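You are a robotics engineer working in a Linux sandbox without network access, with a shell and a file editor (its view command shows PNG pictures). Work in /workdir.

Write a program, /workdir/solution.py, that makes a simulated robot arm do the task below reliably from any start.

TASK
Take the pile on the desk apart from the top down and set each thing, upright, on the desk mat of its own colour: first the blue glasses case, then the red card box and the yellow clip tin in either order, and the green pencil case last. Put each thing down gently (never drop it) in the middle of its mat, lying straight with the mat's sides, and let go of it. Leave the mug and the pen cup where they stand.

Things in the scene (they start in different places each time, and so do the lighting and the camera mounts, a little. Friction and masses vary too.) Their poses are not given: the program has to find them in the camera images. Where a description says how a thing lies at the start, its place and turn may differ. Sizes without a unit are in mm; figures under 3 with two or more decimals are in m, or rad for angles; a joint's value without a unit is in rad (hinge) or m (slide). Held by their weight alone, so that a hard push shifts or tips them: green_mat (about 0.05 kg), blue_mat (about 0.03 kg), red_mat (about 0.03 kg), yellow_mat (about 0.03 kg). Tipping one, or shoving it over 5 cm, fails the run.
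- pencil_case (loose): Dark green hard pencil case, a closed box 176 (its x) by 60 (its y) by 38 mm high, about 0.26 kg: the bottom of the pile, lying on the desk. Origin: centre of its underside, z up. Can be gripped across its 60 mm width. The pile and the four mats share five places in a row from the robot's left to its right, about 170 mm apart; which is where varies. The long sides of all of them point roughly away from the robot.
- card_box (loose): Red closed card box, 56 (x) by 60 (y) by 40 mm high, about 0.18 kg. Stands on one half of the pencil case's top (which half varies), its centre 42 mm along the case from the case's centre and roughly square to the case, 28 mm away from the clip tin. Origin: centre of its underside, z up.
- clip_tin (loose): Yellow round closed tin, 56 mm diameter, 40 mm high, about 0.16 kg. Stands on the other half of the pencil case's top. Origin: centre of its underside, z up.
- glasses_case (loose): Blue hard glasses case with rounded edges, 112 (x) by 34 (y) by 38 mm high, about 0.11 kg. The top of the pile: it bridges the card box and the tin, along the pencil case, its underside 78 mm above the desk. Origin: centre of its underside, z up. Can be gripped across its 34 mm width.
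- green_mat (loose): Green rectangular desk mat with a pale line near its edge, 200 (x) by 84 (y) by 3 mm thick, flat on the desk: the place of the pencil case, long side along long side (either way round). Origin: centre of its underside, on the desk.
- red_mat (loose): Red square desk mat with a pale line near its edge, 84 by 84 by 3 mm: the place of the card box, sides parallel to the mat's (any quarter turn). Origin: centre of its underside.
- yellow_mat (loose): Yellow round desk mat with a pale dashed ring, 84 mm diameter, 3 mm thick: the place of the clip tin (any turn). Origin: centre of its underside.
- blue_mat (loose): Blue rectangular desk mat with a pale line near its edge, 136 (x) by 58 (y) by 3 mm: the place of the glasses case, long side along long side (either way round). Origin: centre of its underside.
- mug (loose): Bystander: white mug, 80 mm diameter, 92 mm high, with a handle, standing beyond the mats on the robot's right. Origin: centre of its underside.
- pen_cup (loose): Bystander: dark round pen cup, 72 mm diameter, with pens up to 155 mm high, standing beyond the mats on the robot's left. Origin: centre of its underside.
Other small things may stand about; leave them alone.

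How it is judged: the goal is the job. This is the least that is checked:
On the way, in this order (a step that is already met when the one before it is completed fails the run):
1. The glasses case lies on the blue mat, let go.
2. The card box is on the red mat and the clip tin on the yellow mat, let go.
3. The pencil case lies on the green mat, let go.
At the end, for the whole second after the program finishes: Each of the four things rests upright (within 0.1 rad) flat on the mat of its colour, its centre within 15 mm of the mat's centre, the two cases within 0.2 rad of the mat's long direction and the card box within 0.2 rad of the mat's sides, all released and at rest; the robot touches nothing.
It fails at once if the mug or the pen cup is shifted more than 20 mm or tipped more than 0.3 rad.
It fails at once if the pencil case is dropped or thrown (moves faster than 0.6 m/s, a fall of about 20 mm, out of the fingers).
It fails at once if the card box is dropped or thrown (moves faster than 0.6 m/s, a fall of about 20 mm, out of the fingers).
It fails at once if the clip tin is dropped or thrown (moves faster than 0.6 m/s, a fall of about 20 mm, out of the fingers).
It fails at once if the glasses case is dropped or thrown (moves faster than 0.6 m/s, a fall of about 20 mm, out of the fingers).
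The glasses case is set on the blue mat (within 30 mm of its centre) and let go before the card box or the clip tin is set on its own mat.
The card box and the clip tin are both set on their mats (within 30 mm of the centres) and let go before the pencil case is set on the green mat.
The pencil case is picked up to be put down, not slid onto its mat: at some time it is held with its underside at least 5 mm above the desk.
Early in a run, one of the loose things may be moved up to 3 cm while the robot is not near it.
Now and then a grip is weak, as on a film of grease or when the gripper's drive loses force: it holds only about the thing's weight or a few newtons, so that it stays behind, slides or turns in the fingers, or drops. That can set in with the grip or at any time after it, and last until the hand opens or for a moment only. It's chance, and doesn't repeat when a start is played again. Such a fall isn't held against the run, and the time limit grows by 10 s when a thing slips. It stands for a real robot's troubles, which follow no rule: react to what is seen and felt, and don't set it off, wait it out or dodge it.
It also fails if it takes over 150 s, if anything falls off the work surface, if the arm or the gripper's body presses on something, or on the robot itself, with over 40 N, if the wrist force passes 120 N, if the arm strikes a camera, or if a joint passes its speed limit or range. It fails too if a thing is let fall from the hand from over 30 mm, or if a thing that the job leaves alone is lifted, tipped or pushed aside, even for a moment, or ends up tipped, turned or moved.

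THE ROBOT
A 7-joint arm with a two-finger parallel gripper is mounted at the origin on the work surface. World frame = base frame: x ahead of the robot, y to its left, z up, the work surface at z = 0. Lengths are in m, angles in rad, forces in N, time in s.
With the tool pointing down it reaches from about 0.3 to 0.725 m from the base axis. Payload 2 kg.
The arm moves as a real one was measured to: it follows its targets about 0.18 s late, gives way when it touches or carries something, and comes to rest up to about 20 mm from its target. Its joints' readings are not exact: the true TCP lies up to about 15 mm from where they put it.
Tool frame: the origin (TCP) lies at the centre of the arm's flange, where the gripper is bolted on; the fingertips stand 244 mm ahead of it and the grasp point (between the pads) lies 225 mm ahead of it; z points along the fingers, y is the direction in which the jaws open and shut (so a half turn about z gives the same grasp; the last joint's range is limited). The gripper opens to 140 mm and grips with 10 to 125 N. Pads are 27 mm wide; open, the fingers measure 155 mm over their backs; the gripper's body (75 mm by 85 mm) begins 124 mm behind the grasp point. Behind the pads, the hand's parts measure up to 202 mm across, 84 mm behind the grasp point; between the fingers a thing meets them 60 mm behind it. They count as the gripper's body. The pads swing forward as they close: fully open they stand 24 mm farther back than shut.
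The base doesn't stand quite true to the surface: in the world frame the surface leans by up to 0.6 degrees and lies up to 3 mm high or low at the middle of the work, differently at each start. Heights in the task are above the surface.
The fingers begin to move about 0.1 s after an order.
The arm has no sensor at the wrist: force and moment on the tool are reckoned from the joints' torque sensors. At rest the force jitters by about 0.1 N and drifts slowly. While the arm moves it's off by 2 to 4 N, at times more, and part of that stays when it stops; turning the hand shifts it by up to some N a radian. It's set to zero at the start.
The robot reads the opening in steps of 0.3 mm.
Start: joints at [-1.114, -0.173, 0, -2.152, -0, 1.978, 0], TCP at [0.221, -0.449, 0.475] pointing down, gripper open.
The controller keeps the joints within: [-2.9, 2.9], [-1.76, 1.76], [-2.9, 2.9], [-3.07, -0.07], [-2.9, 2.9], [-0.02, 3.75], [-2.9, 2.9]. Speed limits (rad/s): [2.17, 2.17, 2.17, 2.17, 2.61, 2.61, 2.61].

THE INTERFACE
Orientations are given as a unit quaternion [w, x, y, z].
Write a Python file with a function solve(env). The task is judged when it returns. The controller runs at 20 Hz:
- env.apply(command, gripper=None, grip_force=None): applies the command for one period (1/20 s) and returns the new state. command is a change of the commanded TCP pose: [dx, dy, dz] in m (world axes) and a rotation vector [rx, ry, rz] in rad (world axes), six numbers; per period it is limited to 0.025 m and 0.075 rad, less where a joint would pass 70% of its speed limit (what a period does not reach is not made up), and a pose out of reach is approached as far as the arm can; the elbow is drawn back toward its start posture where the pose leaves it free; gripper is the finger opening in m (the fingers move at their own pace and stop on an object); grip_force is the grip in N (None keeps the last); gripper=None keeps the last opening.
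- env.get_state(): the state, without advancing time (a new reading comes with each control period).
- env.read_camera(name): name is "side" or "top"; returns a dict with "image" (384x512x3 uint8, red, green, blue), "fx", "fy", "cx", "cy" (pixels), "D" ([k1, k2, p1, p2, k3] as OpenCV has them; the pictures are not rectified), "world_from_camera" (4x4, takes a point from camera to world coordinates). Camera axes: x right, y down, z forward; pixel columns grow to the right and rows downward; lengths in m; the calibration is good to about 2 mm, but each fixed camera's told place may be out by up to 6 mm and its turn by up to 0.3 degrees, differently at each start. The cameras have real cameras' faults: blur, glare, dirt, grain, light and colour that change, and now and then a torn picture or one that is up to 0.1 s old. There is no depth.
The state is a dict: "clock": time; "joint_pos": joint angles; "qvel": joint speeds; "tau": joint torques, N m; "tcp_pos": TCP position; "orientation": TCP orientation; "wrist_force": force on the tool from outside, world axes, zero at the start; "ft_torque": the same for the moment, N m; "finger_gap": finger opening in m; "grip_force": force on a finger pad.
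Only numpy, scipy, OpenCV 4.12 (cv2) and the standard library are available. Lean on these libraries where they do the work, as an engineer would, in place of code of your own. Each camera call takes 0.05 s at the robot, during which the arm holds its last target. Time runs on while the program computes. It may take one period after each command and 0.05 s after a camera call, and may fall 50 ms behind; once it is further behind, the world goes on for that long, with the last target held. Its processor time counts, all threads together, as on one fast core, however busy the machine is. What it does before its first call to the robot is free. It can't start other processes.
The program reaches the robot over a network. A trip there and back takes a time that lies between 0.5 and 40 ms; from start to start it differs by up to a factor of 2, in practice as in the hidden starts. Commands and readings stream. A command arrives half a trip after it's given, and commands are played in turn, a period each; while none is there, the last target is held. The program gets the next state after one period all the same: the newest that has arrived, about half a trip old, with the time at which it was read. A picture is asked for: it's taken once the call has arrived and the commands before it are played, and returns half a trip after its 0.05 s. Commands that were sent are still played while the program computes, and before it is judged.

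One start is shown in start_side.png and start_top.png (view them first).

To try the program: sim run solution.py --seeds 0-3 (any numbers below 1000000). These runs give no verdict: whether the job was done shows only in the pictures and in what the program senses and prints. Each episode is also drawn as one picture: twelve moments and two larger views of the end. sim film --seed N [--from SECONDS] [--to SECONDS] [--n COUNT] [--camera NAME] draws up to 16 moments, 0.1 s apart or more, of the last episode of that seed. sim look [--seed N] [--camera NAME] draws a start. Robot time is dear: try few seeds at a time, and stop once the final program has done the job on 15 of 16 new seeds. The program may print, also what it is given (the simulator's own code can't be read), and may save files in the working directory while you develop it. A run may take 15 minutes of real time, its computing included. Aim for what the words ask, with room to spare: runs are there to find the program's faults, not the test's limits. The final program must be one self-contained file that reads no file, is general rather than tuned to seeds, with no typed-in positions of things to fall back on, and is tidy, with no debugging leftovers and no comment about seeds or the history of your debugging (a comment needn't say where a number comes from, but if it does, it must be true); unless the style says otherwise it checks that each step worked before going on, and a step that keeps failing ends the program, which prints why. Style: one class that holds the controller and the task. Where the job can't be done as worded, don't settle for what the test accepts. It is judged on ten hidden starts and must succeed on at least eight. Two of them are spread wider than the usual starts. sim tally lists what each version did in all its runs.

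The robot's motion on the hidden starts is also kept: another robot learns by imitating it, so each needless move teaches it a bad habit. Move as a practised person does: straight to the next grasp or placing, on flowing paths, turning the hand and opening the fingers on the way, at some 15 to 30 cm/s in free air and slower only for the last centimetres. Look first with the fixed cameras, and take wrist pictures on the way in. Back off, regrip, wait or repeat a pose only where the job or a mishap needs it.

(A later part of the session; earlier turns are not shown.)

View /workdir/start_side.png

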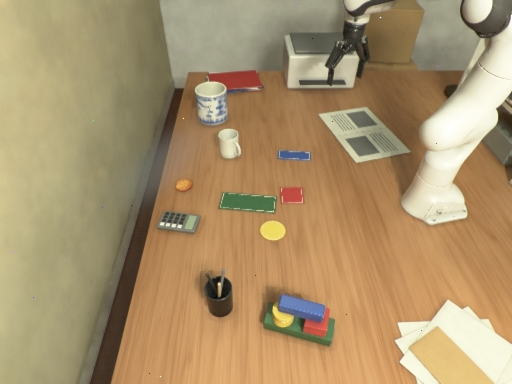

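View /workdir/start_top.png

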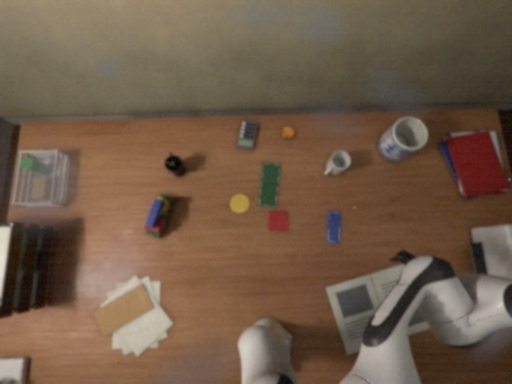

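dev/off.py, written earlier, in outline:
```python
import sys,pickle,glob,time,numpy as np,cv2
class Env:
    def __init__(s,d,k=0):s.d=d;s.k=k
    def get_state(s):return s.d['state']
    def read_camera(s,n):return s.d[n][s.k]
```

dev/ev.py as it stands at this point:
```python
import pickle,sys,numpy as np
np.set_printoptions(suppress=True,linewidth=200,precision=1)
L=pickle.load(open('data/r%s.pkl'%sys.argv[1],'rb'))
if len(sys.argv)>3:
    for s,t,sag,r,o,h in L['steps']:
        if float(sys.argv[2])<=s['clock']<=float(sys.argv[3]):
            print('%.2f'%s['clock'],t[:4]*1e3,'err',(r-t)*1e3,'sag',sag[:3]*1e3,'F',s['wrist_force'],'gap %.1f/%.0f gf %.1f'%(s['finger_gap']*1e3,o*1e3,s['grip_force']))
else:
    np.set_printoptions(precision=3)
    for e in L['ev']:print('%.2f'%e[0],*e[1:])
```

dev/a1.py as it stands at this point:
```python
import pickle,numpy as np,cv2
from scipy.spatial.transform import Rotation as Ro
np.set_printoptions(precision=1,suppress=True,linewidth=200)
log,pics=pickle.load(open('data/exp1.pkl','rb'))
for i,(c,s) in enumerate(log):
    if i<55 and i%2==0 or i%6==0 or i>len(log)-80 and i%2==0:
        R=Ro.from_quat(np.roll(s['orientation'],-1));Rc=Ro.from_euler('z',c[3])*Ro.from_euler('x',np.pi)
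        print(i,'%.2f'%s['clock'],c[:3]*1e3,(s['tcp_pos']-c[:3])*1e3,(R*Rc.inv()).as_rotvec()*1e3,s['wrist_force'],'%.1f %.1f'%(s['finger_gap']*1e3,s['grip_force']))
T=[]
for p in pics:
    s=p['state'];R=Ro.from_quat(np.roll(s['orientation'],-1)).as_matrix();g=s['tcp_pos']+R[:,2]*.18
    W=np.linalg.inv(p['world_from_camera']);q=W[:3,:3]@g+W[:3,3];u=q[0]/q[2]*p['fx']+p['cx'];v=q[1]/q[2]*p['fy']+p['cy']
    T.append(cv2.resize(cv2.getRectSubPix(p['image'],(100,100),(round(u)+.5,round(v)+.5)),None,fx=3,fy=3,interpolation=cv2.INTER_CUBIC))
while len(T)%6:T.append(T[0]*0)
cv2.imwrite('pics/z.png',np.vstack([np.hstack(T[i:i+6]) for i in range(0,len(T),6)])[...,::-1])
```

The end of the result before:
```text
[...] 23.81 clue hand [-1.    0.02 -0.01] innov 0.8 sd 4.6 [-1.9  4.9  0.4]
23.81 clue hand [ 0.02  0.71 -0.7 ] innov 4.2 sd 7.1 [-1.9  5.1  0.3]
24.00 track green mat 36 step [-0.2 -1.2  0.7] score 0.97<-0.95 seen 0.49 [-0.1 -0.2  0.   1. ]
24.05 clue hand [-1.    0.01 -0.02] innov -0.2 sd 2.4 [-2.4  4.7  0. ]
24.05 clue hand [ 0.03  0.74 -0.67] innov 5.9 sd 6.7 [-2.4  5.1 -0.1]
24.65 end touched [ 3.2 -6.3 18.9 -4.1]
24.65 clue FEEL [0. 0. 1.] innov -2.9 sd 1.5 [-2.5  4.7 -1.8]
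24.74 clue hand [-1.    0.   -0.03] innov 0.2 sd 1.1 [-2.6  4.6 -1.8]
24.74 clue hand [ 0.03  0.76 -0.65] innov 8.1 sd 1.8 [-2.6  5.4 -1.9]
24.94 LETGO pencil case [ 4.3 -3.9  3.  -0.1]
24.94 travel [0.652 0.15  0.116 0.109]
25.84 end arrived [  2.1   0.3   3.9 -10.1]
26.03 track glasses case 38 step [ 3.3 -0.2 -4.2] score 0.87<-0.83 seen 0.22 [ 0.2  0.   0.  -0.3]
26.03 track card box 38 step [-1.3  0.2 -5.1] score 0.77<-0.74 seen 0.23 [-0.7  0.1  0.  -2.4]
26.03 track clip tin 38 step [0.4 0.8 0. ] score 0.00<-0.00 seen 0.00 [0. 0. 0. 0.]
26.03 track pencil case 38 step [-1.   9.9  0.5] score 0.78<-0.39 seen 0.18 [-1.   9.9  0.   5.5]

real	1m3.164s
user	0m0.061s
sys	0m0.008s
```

View /workdir/pics/film_26_0.png

```bash
cd /workdir; python3 dev/ev.py 0 7.5 13.2 | cut -c1-170; cat > dev/vw.py <<'E'
import sys;sys.path.insert(0,'dev')
from off import *
from types import SimpleNamespace as NS
def load(seed):
    L=pickle.load(open('data/r%s.pkl'%seed,'rb'));return L
def ctx(L,i):
    d=L['views'][i];c=S.PileSorter(Env(dict(state=L['steps'][0][0])))
    for t,p in zip(c.solids,d['poses']):t.pose=None if p is None else p.copy()
    c.held=next((t for t in c.things if t.name==d['held']),None);c.hold=d['hold'];c.offset_places=d['op'];c.offset_weights=d['ow']
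    return c,NS(**d)
if __name__=='__main__':
  L=load(sys.argv[1]);T=[]
  for i in sys.argv[2:]:
    c,v=ctx(L,int(i));f=v.flange+c.offset(v.flange[None])[0];g=f+.225*v.axes[:,2]
    if c.held:c.held.pose=c.held_pose(np.r_[g,np.arctan2(v.axes[1,0],v.axes[0,0])])
    Z=6;im=draw(c,v,Z);mm=np.zeros(im.shape[:2],np.uint8)
    for p in S.finger_parts(v.gap):S.fill(mm,(S.project(v,f+p@v.axes.T)+.5)*Z-.5)
    cv2.drawContours(im,cv2.findContours(mm,cv2.RETR_LIST,1)[0],-1,(255,0,255),1)
    u=(S.project(v,g[None])[0]*Z).astype(int);t=cv2.getRectSubPix(im,(480,480),(float(u[0]),float(u[1]-20)));cv2.putText(t,'%s %.1f'%(i,v.t),(5,20),0,.6,(255,255,255),2);T.append(t)
  while len(T)%4:T.append(T[0]*0)
  cv2.imwrite('pics/z.png',np.vstack([np.hstack(T[i:i+4]) for i in range(0,len(T),4)])[...,::-1])
E
python3 dev/vw.py 0 5 6 10 14 19 24 28 32 35 36 37 38
```

View /workdir/pics/z.png

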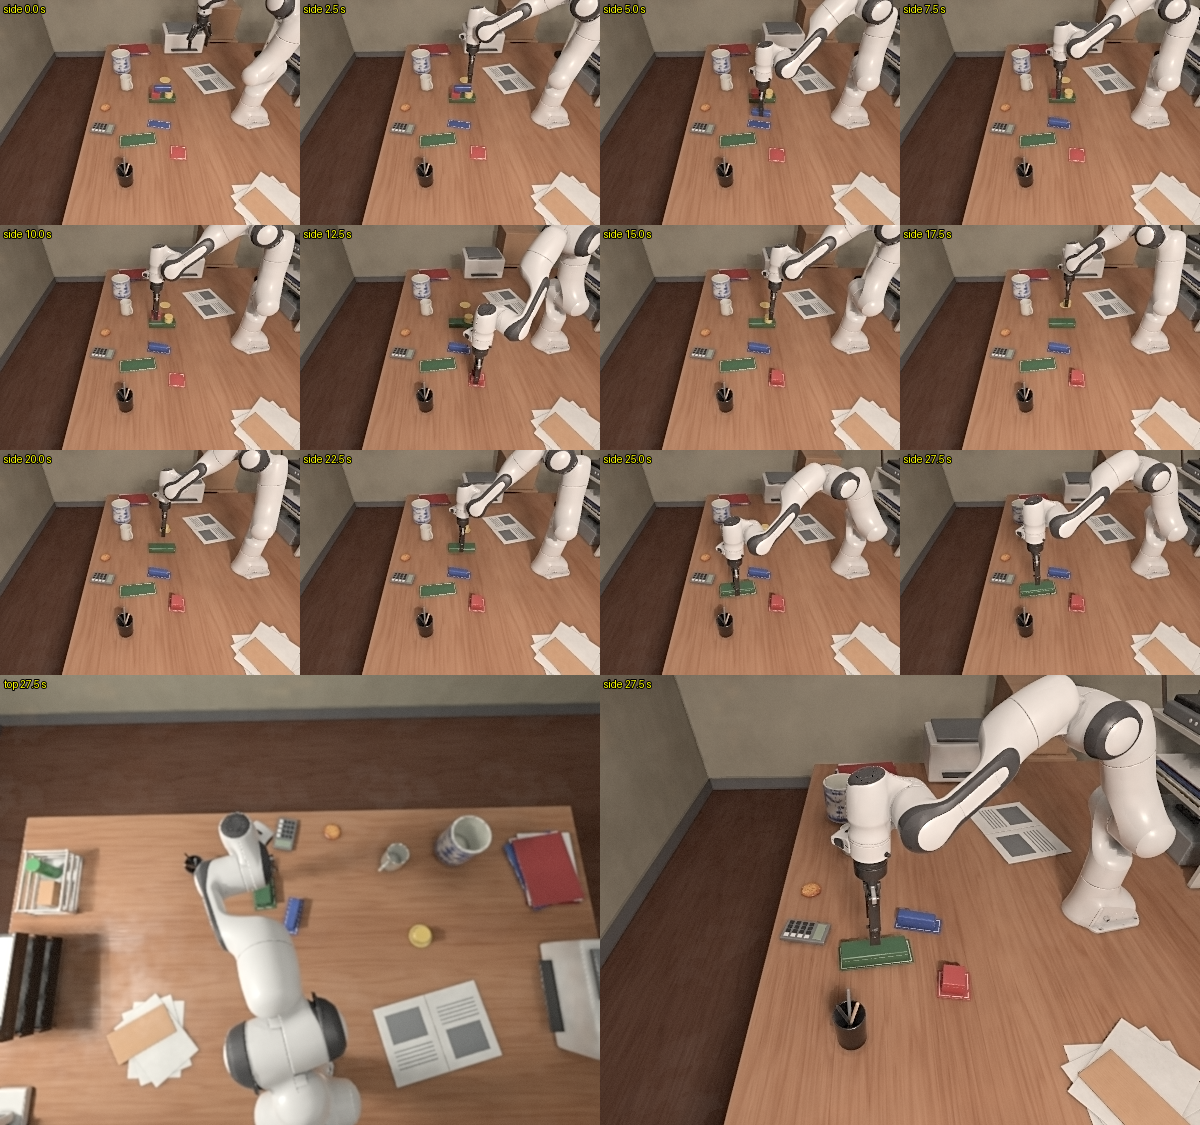

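```text
7.53 [ 525.7 -179.3  117.9  -15.9] err [ -8.3  42.3   2.7 -50.8 -15.8 -10.3] sag [-3.  -5.2 -2.1] F [-4.3 -1.  -0. ] gap 92.1/92 gf 0.0
7.58 [ 525.9 -190.5  114.1  -12.3] err [ -8.   45.1   7.3 -40.2 -15.  -10.4] sag [-4.  -4.8 -1.5] F [-4.8 -0.7 -1.5] gap 92.1/92 gf 0.0
7.72 [ 526.  -195.9  104.9  -11.2] err [ -5.   26.3  16.  -13.6 -12.7 -10.2] sag [-4.4 -4.5 -0.5] F [-4.3 -1.5 -0.5] gap 92.1/92 gf 0.0
7.77 [ 526.1 -196.7   97.7  -12.2] err [ -3.9  19.3  21.5  -8.4 -12.   -9.7] sag [-4.7 -4.7  0.3] F [-4.  -1.7 -0.7] gap 92.1/92 gf 0.0
7.82 [ 526.1 -197.    91.3  -12.9] err [ -3.4  13.4  25.6  -5.5 -11.1  -7.6] sag [-4.9 -5.1  1.2] F [-4.5 -4.1  0.5] gap 92.1/92 gf 0.0
7.87 [ 526.2 -197.    82.1  -13.4] err [-3.6  9.3 31.4 -3.2 -9.3 -3.5] sag [-5.3 -5.4  2.2] F [-4.3 -1.6  0.7] gap 92.1/92 gf 0.0
8.01 [ 526.3 -197.    74.6  -13.8] err [-4.5  5.4 22.3 -1.8 -2.5 10.4] sag [-6.2 -4.8  2.2] F [-5.2 -1.2 -0.3] gap 92.1/92 gf 0.0
8.06 [ 526.3 -196.9   70.9  -14.8] err [-4.4  5.3 18.8 -0.5 -1.3 13.8] sag [-6.9 -4.1  1.6] F [-4.  -1.2 -1.1] gap 92.1/92 gf 0.0
8.11 [ 526.3 -196.9   67.7  -15.6] err [-4.5  5.3 15.6  0.3 -0.3 17.3] sag [-7.6 -3.3  0.7] F [-4.7 -1.3 -0.7] gap 92.1/92 gf 0.0
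8.16 [ 526.3 -196.8   65.   -16.1] err [-4.2  5.1 12.6  0.6  0.3 19.1] sag [-8.1 -2.6 -0.3] F [-4.1 -1.5 -1.5] gap 92.1/92 gf 0.0
8.21 [ 526.3 -196.8   63.7  -16.5] err [-3.6  4.9  8.8  0.7  0.7 19.8] sag [-8.4 -1.9 -1.4] F [-5.9 -1.7  0.4] gap 92.1/92 gf 0.0
8.26 [ 526.3 -196.8   63.2  -16.8] err [-3.   4.8  4.8  0.7  0.9 19.9] sag [-8.7 -1.3 -2.5] F [-4.6 -1.1 -1.1] gap 92.1/92 gf 0.0
8.31 [ 526.3 -196.8   63.2  -16.8] err [-2.5  4.6  1.2  0.6  1.1 19.6] sag [-8.8 -0.8 -3.6] F [-5.9 -0.9 -0.1] gap 92.1/92 gf 0.0
8.36 [ 526.3 -196.8   63.2  -16.8] err [-2.   4.5 -1.4  0.6  1.2 19.3] sag [-8.9 -0.2 -4.6] F [-4.7 -2.  -1.3] gap 92.1/92 gf 0.0
8.41 [ 526.3 -196.8   63.2  -16.8] err [-1.4  4.3 -2.8  0.7  1.3 18.9] sag [-9.   0.3 -5.5] F [-5.7 -0.7 -1.1] gap 92.1/92 gf 0.0
8.46 [ 526.3 -196.8   63.2  -16.8] err [-0.8  4.2 -3.2  0.8  1.3 18.3] sag [-8.9  0.8 -6.1] F [-4.8 -1.2 -0.9] gap 92.1/92 gf 0.0
8.51 [ 526.3 -196.8   63.2  -16.8] err [-0.1  3.9 -2.6  1.   1.1 16.9] sag [-8.7  1.2 -6.4] F [-4.4  0.2 -0.6] gap 92.1/92 gf 0.0
8.56 [ 526.3 -196.8   63.2  -16.8] err [ 1.   3.4 -1.8  1.2  0.7 14.7] sag [-8.3  1.6 -6.4] F [-5.7 -0.1 -0. ] gap 92.1/92 gf 0.0
8.61 [ 526.3 -196.8   63.2  -16.8] err [ 2.2  2.8 -0.8  1.3  0.2 12.4] sag [-7.7  1.8 -6.2] F [-5.1 -1.8 -1.1] gap 92.1/92 gf 0.0
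8.66 [ 526.3 -196.8   63.2  -16.8] err [ 3.1  2.1 -0.   1.2 -0.2 10.5] sag [-7.1  1.9 -5.9] F [-5.7 -1.5 -0.2] gap 92.1/92 gf 0.0
8.71 [ 526.3 -196.8   63.2  -16.8] err [ 3.7  1.3  0.6  1.1 -0.5  9. ] sag [-6.4  1.8 -5.7] F [-5.  -1.  -0.2] gap 92.1/92 gf 0.0
8.76 [ 526.3 -196.8   63.2  -16.8] err [ 3.9  0.7  0.9  0.9 -0.5  8.2] sag [-5.8  1.7 -5.4] F [-4.  -0.9 -1.1] gap 92.1/92 gf 0.0
8.81 [ 526.3 -196.8   63.2  -16.8] err [ 3.7  0.1  0.9  0.7 -0.3  8.1] sag [-5.3  1.6 -5.2] F [-4.8 -0.8 -1. ] gap 92.1/92 gf 0.0
8.86 [ 526.3 -196.8   63.2  -16.8] err [ 3.5 -0.5  0.9  0.5 -0.1  8. ] sag [-4.9  1.3 -5.1] F [-4.6 -0.8  0. ] gap 92.1/92 gf 0.0
8.91 [ 526.3 -196.8   63.2  -16.8] err [ 3.3 -1.   0.9  0.3  0.   8. ] sag [-4.5  1.1 -5. ] F [-4.8 -1.  -0.7] gap 92.1/0 gf 0.0
8.96 [ 526.3 -196.8   63.2  -16.8] err [ 3.2 -1.3  0.9  0.1  0.2  7.9] sag [-4.2  0.8 -4.9] F [-5.7 -1.8 -0.3] gap 92.1/0 gf 0.0
9.01 [ 526.3 -196.8   63.2  -16.8] err [ 3.1 -1.6  0.9 -0.1  0.3  7.9] sag [-3.8  0.5 -4.8] F [-5.8 -2.1 -0.2] gap 91.0/0 gf 0.0
9.06 [ 526.3 -196.8   63.2  -16.8] err [ 3.  -1.7  0.9 -0.2  0.4  7.8] sag [-3.8  0.5 -4.8] F [-6.3 -2.1 -1. ] gap 80.1/0 gf 0.0
9.11 [ 526.3 -196.8   63.2  -16.8] err [ 3.  -1.8  0.9 -0.2  0.4  7.8] sag [-3.8  0.5 -4.8] F [-6.  -2.2 -0.7] gap 67.5/0 gf 0.0
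9.16 [ 526.3 -196.8   63.2  -16.8] err [ 3.6 -1.9  1.7 -0.4  0.2  5.8] sag [-3.8  0.5 -4.8] F [-2.9 -1.4 -0.8] gap 58.9/0 gf 41.9
9.21 [ 526.3 -196.8   63.2  -16.8] err [ 4.2 -2.1  2.7 -0.5 -0.2  3.6] sag [-3.8  0.5 -4.8] F [-4.7 -1.9 -0.2] gap 58.9/0 gf 41.9
9.36 [ 526.2 -196.7   64.5  -16.8] err [ 2.6 -1.6  0.1 -0.5  0.9  6.4] sag [-3.1  0.1 -4.4] F [-3.3 -0.2  2.2] gap 58.9/0 gf 42.5
9.41 [ 526.2 -196.7   66.8  -16.8] err [ 2.7 -1.7 -2.2 -0.5  0.8  6.2] sag [-2.6 -0.2 -4.1] F [-4.  -0.7 -1.6] gap 58.9/0 gf 42.0
9.46 [ 526.2 -196.5   71.2  -16.8] err [ 2.8 -1.9 -6.6 -0.5  0.8  6.2] sag [-2.1 -0.5 -4.1] F [-4.1 -0.8 -1. ] gap 58.9/0 gf 42.1
9.51 [ 526.  -195.9   77.4  -16.8] err [  3.   -2.4 -12.8  -0.5   0.8   6.2] sag [-1.7 -0.7 -4.4] F [-3.8 -0.8 -1. ] gap 58.9/0 gf 42.1
9.56 [ 525.7 -194.3   85.2  -16.8] err [  3.3  -4.  -20.5  -0.4   0.7   6.1] sag [-1.4 -1.  -5.3] F [-4.  -1.  -2.3] gap 58.9/0 gf 42.0
9.61 [ 524.9 -190.5   93.9  -16.9] err [  4.2  -7.9 -28.9  -0.3   0.6   5.7] sag [-1.  -1.3 -6.7] F [-4.4 -1.6 -3.2] gap 58.9/0 gf 42.0
9.66 [ 523.6 -183.9  102.6  -17.1] err [  6.  -14.6 -36.7  -0.    0.1   4.1] sag [-0.4 -2.  -8.8] F [-5.3 -2.6 -3.4] gap 58.9/0 gf 42.0
9.71 [ 524.6 -171.   111.6  -21.6] err [  5.9 -27.5 -43.3   5.   -0.9   0.9] sag [  0.6  -3.  -11.4] F [-5.2 -2.4 -4.4] gap 58.9/0 gf 42.0
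9.76 [ 524.7 -159.   119.6  -26.3] err [  6.2 -38.6 -47.1  11.2  -1.1  -1.4] sag [  1.6  -4.8 -14. ] F [-4.6 -2.4 -4.2] gap 58.9/0 gf 42.0
9.81 [ 524.4 -148.2  125.1  -31.2] err [  6.6 -46.9 -46.4  19.7  -0.3  -2.3] sag [  2.5  -7.1 -16.4] F [-4.1 -3.6 -3.2] gap 58.9/0 gf 42.0
9.86 [ 523.6 -137.9  127.9  -36.3] err [  7.5 -52.4 -40.6  30.6   1.5  -2.6] sag [  3.4  -9.6 -18.1] F [-6.3 -2.9 -3.8] gap 58.9/0 gf 42.0
9.91 [ 522.3 -126.5  128.3  -41.9] err [  9.2 -56.4 -30.7  38.6   3.3  -3. ] sag [  4.4 -11.9 -18.6] F [-4.7 -3.3 -2.3] gap 58.9/0 gf 42.0
9.96 [ 520.5 -113.6  127.1  -48. ] err [ 11.8 -59.1 -18.   44.3   4.6  -4.2] sag [  5.7 -13.5 -17.7] F [-5.6 -4.9 -2.4] gap 58.9/0 gf 42.0
10.01 [516.6 -91.  123.9 -55.6] err [ 16.3 -69.3  -3.7  49.6   5.1  -6.5] sag [  7.2 -14.4 -15.4] F [-5.4 -2.3 -2.2] gap 58.9/0 gf 42.0
10.16 [512.7 -68.6 120.8 -63.4] err [ 18.6 -44.   20.2  40.8   4.5 -16.1] sag [  9.6 -11.6 -10.1] F [-4.7 -0.8 -0.8] gap 58.9/0 gf 41.9
10.21 [510.4 -55.4 118.9 -69.2] err [ 17.5 -40.7  23.2  44.7   4.6 -14.4] sag [10.9 -8.  -6.1] F [-5.   1.3 -1. ] gap 58.9/0 gf 41.9
10.26 [508.1 -42.2 117.1 -74.6] err [ 15.7 -40.3  24.3  49.4   4.9  -9.9] sag [11.3 -4.9 -3.2] F [-5.  -1.3 -0.9] gap 58.9/0 gf 41.9
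10.31 [505.7 -29.1 115.3 -79.9] err [ 13.1 -41.5  23.6  48.9   5.5  -3.6] sag [11.  -2.7 -1.1] F [-5.  -1.5  0. ] gap 58.9/0 gf 41.9
10.36 [503.3 -16.1 113.4 -85.1] err [ 10.6 -43.4  21.1  46.3   5.8   1.3] sag [10.3 -1.2 -0. ] F [-4.5 -1.8  0.2] gap 58.9/0 gf 41.9
10.41 [500.9  -3.  111.6 -90.2] err [  8.3 -45.8  17.2  43.5   5.6   4.8] sag [ 9.3 -0.2  0.1] F [-4.9 -0.9 -1.4] gap 58.9/0 gf 41.9
10.46 [498.5  10.  109.7 -95.3] err [  6.3 -48.6  12.4  40.3   5.2   7.8] sag [ 8.1  0.1 -0.6] F [-4.1 -0.6 -3.3] gap 58.9/0 gf 41.9
10.51 [ 496.    23.   107.9 -100.4] err [  4.7 -51.5   7.6  36.9   5.   10.4] sag [ 6.8  0.1 -2.1] F [-5.2 -0.8 -2.3] gap 58.9/0 gf 41.9
10.56 [ 493.6   36.   106.  -105.5] err [  3.5 -54.2   3.5  33.5   4.6  12.4] sag [ 5.4 -0.3 -4. ] F [-4.2 -1.3 -3.1] gap 58.9/0 gf 41.9
10.61 [ 491.1   49.   104.2 -110.5] err [  2.8 -56.5   0.6  30.5   4.2  13.9] sag [ 4.2 -0.9 -5.9] F [-3.8 -1.7 -2.7] gap 58.9/0 gf 41.9
10.66 [ 488.7   62.1  102.3 -115.4] err [  2.8 -58.1  -1.1  27.8   3.7  14.7] sag [ 3.1 -1.6 -7.8] F [-4.  -2.5 -3.2] gap 58.9/0 gf 41.9
10.71 [ 486.2   75.1  100.5 -120.1] err [  3.5 -59.1  -1.6  25.6   3.1  15. ] sag [ 2.2 -2.2 -9.3] F [-5.8 -2.4 -1.8] gap 58.9/0 gf 41.9
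10.76 [ 483.7   88.1   98.6 -124.7] err [  4.7 -59.3  -1.   23.8   2.6  14.6] sag [  1.7  -2.6 -10.5] F [-6.1 -1.7 -1.9] gap 58.9/0 gf 41.9
10.81 [ 481.2  101.1   96.7 -129.1] err [  6.1 -58.9   0.5  22.3   2.1  13.6] sag [  1.5  -2.8 -11.1] F [-5.  -1.5 -2. ] gap 58.9/0 gf 41.9
10.86 [ 478.8  114.1   94.3 -133.3] err [  7.6 -58.    3.1  21.    1.7  12.2] sag [  1.5  -2.7 -11.4] F [-4.8 -0.9 -2.5] gap 58.9/0 gf 41.9
10.91 [ 474.7  135.8   88.6 -139.6] err [ 10.6 -65.6   9.2  22.3   1.3  10.1] sag [  1.6  -2.4 -11.1] F [-3.7 -0.9 -2.6] gap 58.9/0 gf 41.9
11.05 [ 470.6  157.3   81.9 -145. ] err [  9.2 -46.3  16.2  12.8   1.6   3. ] sag [ 1.6 -0.7 -9.6] F [-3.5 -0.2 -2.3] gap 58.9/0 gf 41.9
11.10 [ 468.2  170.    77.9 -147.8] err [  8.6 -45.2  19.7  13.3   2.    0.7] sag [ 1.3  1.1 -8.1] F [-5.   0.5 -2.9] gap 58.9/0 gf 41.9
11.15 [ 465.8  182.6   73.9 -150.3] err [  7.8 -46.8  23.   14.8   2.2  -0.7] sag [ 0.8  2.3 -6.4] F [-4.6 -0.2 -3.2] gap 58.9/0 gf 41.9
11.20 [ 463.4  195.3   69.9 -152.3] err [  7.3 -49.4  25.7  11.9   2.9  -2.7] sag [ 0.2  2.6 -4.5] F [-5.  -0.5 -2.4] gap 58.9/0 gf 41.9
11.25 [ 461.2  207.    66.2 -153.8] err [  6.7 -51.   27.3   8.    4.5  -4.8] sag [-0.4  2.4 -2.6] F [-5.  -0.7 -0.9] gap 58.9/0 gf 41.9
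11.30 [ 458.1  223.1   61.  -155.2] err [  6.8 -56.6  29.3   4.2   6.8  -6.2] sag [-1.2  2.  -0.9] F [-4.8 -0.5 -1.1] gap 58.9/0 gf 41.9
11.44 [ 455.9  234.4   56.2 -155.9] err [  0.7 -37.5  20.   -4.9   8.   -8.6] sag [-2.6  1.8 -0.2] F [-4.9 -0.8 -1.9] gap 58.9/0 gf 41.9
11.49 [ 455.1  239.    53.  -156.2] err [ -2.  -31.9  16.9  -5.2   7.8  -7.7] sag [-4.3  2.1 -0.3] F [-5.1  1.8 -3. ] gap 58.9/0 gf 41.9
11.54 [ 454.3  243.6   47.4 -156.4] err [ -4.8 -28.4  16.9  -4.3   8.1  -5.1] sag [-6.2  2.3 -0.9] F [-4.   0.3 -3. ] gap 58.9/0 gf 41.9
11.68 [ 454.1  245.5   42.7 -156.5] err [ -8.9 -14.7   9.1  -3.4   5.3  -2.4] sag [-8.5  2.1 -2. ] F [-4.1 -0.2 -1.9] gap 58.9/0 gf 41.9
11.73 [ 454.   246.    40.4 -154.9] err [ -8.9 -11.2   7.8  -4.6   5.4  -1.4] sag [-10.2   2.   -2. ] F [-4.7 -0.8 -2.5] gap 58.9/0 gf 41.9
11.78 [ 454.2  246.4   38.5 -153.7] err [-8.9 -8.8  6.9 -5.3  6.   0.3] sag [-11.4   1.9  -2. ] F [-3.5 -0.  -3. ] gap 58.9/0 gf 41.9
11.83 [ 454.3  246.6   36.9 -152.9] err [-8.3 -7.4  6.2 -5.6  6.3  1.2] sag [-12.3   1.6  -2. ] F [-4.7 -0.5 -3.3] gap 58.9/0 gf 41.9
11.88 [ 454.4  246.8   35.4 -152.4] err [-7.  -6.6  5.8 -5.4  6.4  1.8] sag [-12.8   1.2  -2. ] F [-3.9 -1.1 -1.8] gap 58.9/0 gf 41.9
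11.93 [ 454.5  247.    33.8 -152. ] err [-5.2 -6.3  5.7 -5.   6.4  2. ] sag [-13.    0.6  -2. ] F [-3.5  0.1 -2.1] gap 58.9/0 gf 41.9
11.98 [ 454.5  247.1   32.3 -151.7] err [-3.2 -6.3  5.7 -5.1  6.4  2. ] sag [-12.8  -0.2  -2. ] F [-4.8 -1.7 -2.5] gap 58.9/0 gf 41.9
12.03 [ 454.6  247.2   30.8 -151.5] err [-1.2 -6.4  5.8 -5.4  6.2  1.9] sag [-12.4  -1.   -2. ] F [-4.3 -1.  -3. ] gap 58.9/0 gf 41.9
12.08 [ 454.6  247.3   29.3 -151.4] err [ 0.4 -6.4  5.8 -5.4  6.1  1.8] sag [-11.8  -1.8  -2. ] F [-4.3 -0.4 -1.1] gap 58.9/0 gf 41.9
12.13 [ 454.6  247.3   27.8 -151.3] err [ 1.7 -6.2  5.9 -5.1  6.   1.8] sag [-11.1  -2.5  -2. ] F [-4.3 -0.9 -2.1] gap 58.9/0 gf 41.9
12.18 [ 454.6  247.4   26.3 -151.2] err [ 2.5 -5.7  5.8 -4.4  5.9  1.9] sag [-10.5  -3.2  -2. ] F [-4.4 -0.7 -3.4] gap 58.9/0 gf 41.9
12.23 [ 454.6  247.4   24.8 -151.2] err [ 3.7 -4.8  7.2 -3.7  5.5 -0.2] sag [-9.7 -3.6 -2. ] F [-4.1 -0.8 -0.5] gap 58.9/0 gf 42.0
12.28 [ 454.7  247.5   23.3 -151.2] err [ 4.1 -3.8  8.6 -3.3  5.5 -1.5] sag [-9.  -3.8 -2. ] F [-5.1 -0.5 -1.2] gap 58.9/0 gf 42.0
12.33 [ 454.7  247.5   21.8 -151.1] err [ 4.4 -3.  10.  -2.5  4.5 -3.2] sag [-8.3 -3.9 -2. ] F [-4.5 -0.  -0. ] gap 58.9/0 gf 42.0
12.38 [ 454.7  247.5   20.3 -151.1] err [ 4.5 -2.4 11.3 -1.9  3.5 -4.9] sag [-7.7 -4.  -2. ] F [-5.9 -2.5  6. ] gap 58.9/0 gf 42.5
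12.43 [ 454.7  247.5   31.6 -151.1] err [ 4.5 -2.  -0.  -1.3  2.3 -6.3] sag [-7.7 -4.  -2. ] F [-5.2 -2.5  5.3] gap 58.9/0 gf 42.6
12.58 [ 454.7  247.5   31.6 -151.1] err [ 4.9 -0.8  0.1  0.6  1.1 -8.9] sag [-7.7 -4.  -2. ] F [-2.9 -0.9  0.6] gap 58.9/91 gf 42.1
12.63 [ 454.7  247.5   31.6 -151.1] err [ 4.6 -0.3  0.2  1.8  0.9 -9.1] sag [-7.7 -4.  -2. ] F [-4.3 -1.2  0.7] gap 58.9/91 gf 42.1
12.68 [ 454.7  247.5   31.6 -151.1] err [ 4.5  0.1  0.2  2.8  0.7 -9.2] sag [-7.7 -4.  -2. ] F [-4.1 -1.1 -1.8] gap 59.7/91 gf 20.8
12.73 [ 454.7  247.5   31.6 -151.1] err [ 4.2  0.5  0.1  3.7  0.4 -9.2] sag [-7.7 -4.  -2. ] F [-4.5 -0.6 -0.4] gap 70.9/91 gf 0.0
12.78 [ 454.7  247.5   33.  -151.1] err [ 4.   0.7 -1.3  4.7 -0.1 -9.3] sag [-6.6 -3.7 -1.7] F [-3.5  0.2 -0.4] gap 83.1/91 gf 0.0
12.83 [ 454.7  247.5   35.3 -151.1] err [ 3.9  0.9 -3.7  5.4 -0.6 -9.4] sag [-5.8 -3.5 -1.6] F [-3.  -0.3 -0.1] gap 90.4/91 gf 0.0
12.88 [ 454.6  247.5   39.7 -151.1] err [ 3.8  1.  -8.2  6.  -1.3 -9.6] sag [-5.2 -3.3 -1.8] F [-3.8 -0.7 -0.3] gap 91.0/91 gf 0.0
12.93 [ 454.6  247.5   45.8 -151.1] err [  3.8   1.  -14.4   6.4  -1.9  -9.8] sag [-4.8 -3.2 -2.4] F [-3.8 -1.2 -0.2] gap 91.0/91 gf 0.0
12.98 [ 454.6  247.3   53.8 -151.1] err [  3.8   1.1 -22.4   6.7  -2.5 -10.1] sag [-4.3 -3.1 -3.5] F [-3.6 -1.5 -0.4] gap 91.0/91 gf 0.0
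13.03 [ 454.6  246.7   62.9 -151.1] err [  4.2   1.9 -31.3   6.9  -2.7 -10.9] sag [-3.7 -2.9 -5.2] F [-3.8 -1.4 -1. ] gap 91.0/91 gf 0.0
13.08 [ 454.5  244.8   70.6 -151.1] err [  5.1   4.1 -37.8   6.5  -2.3 -12.9] sag [-2.9 -2.6 -7.5] F [-3.7 -0.2 -0.3] gap 91.0/91 gf 0.0
13.13 [ 454.4  241.3   75.9 -151.2] err [  5.9   7.8 -40.5   4.2  -2.  -13.6] sag [ -2.   -2.2 -10.1] F [-4.8 -1.4 -2.2] gap 91.0/91 gf 0.0
13.18 [ 454.2  235.4   79.5 -151.2] err [  6.4  13.5 -39.4   0.3  -2.6 -12.8] sag [ -1.   -1.6 -12.6] F [-4.4 -0.7 -1.6] gap 91.0/88 gf 0.0
```

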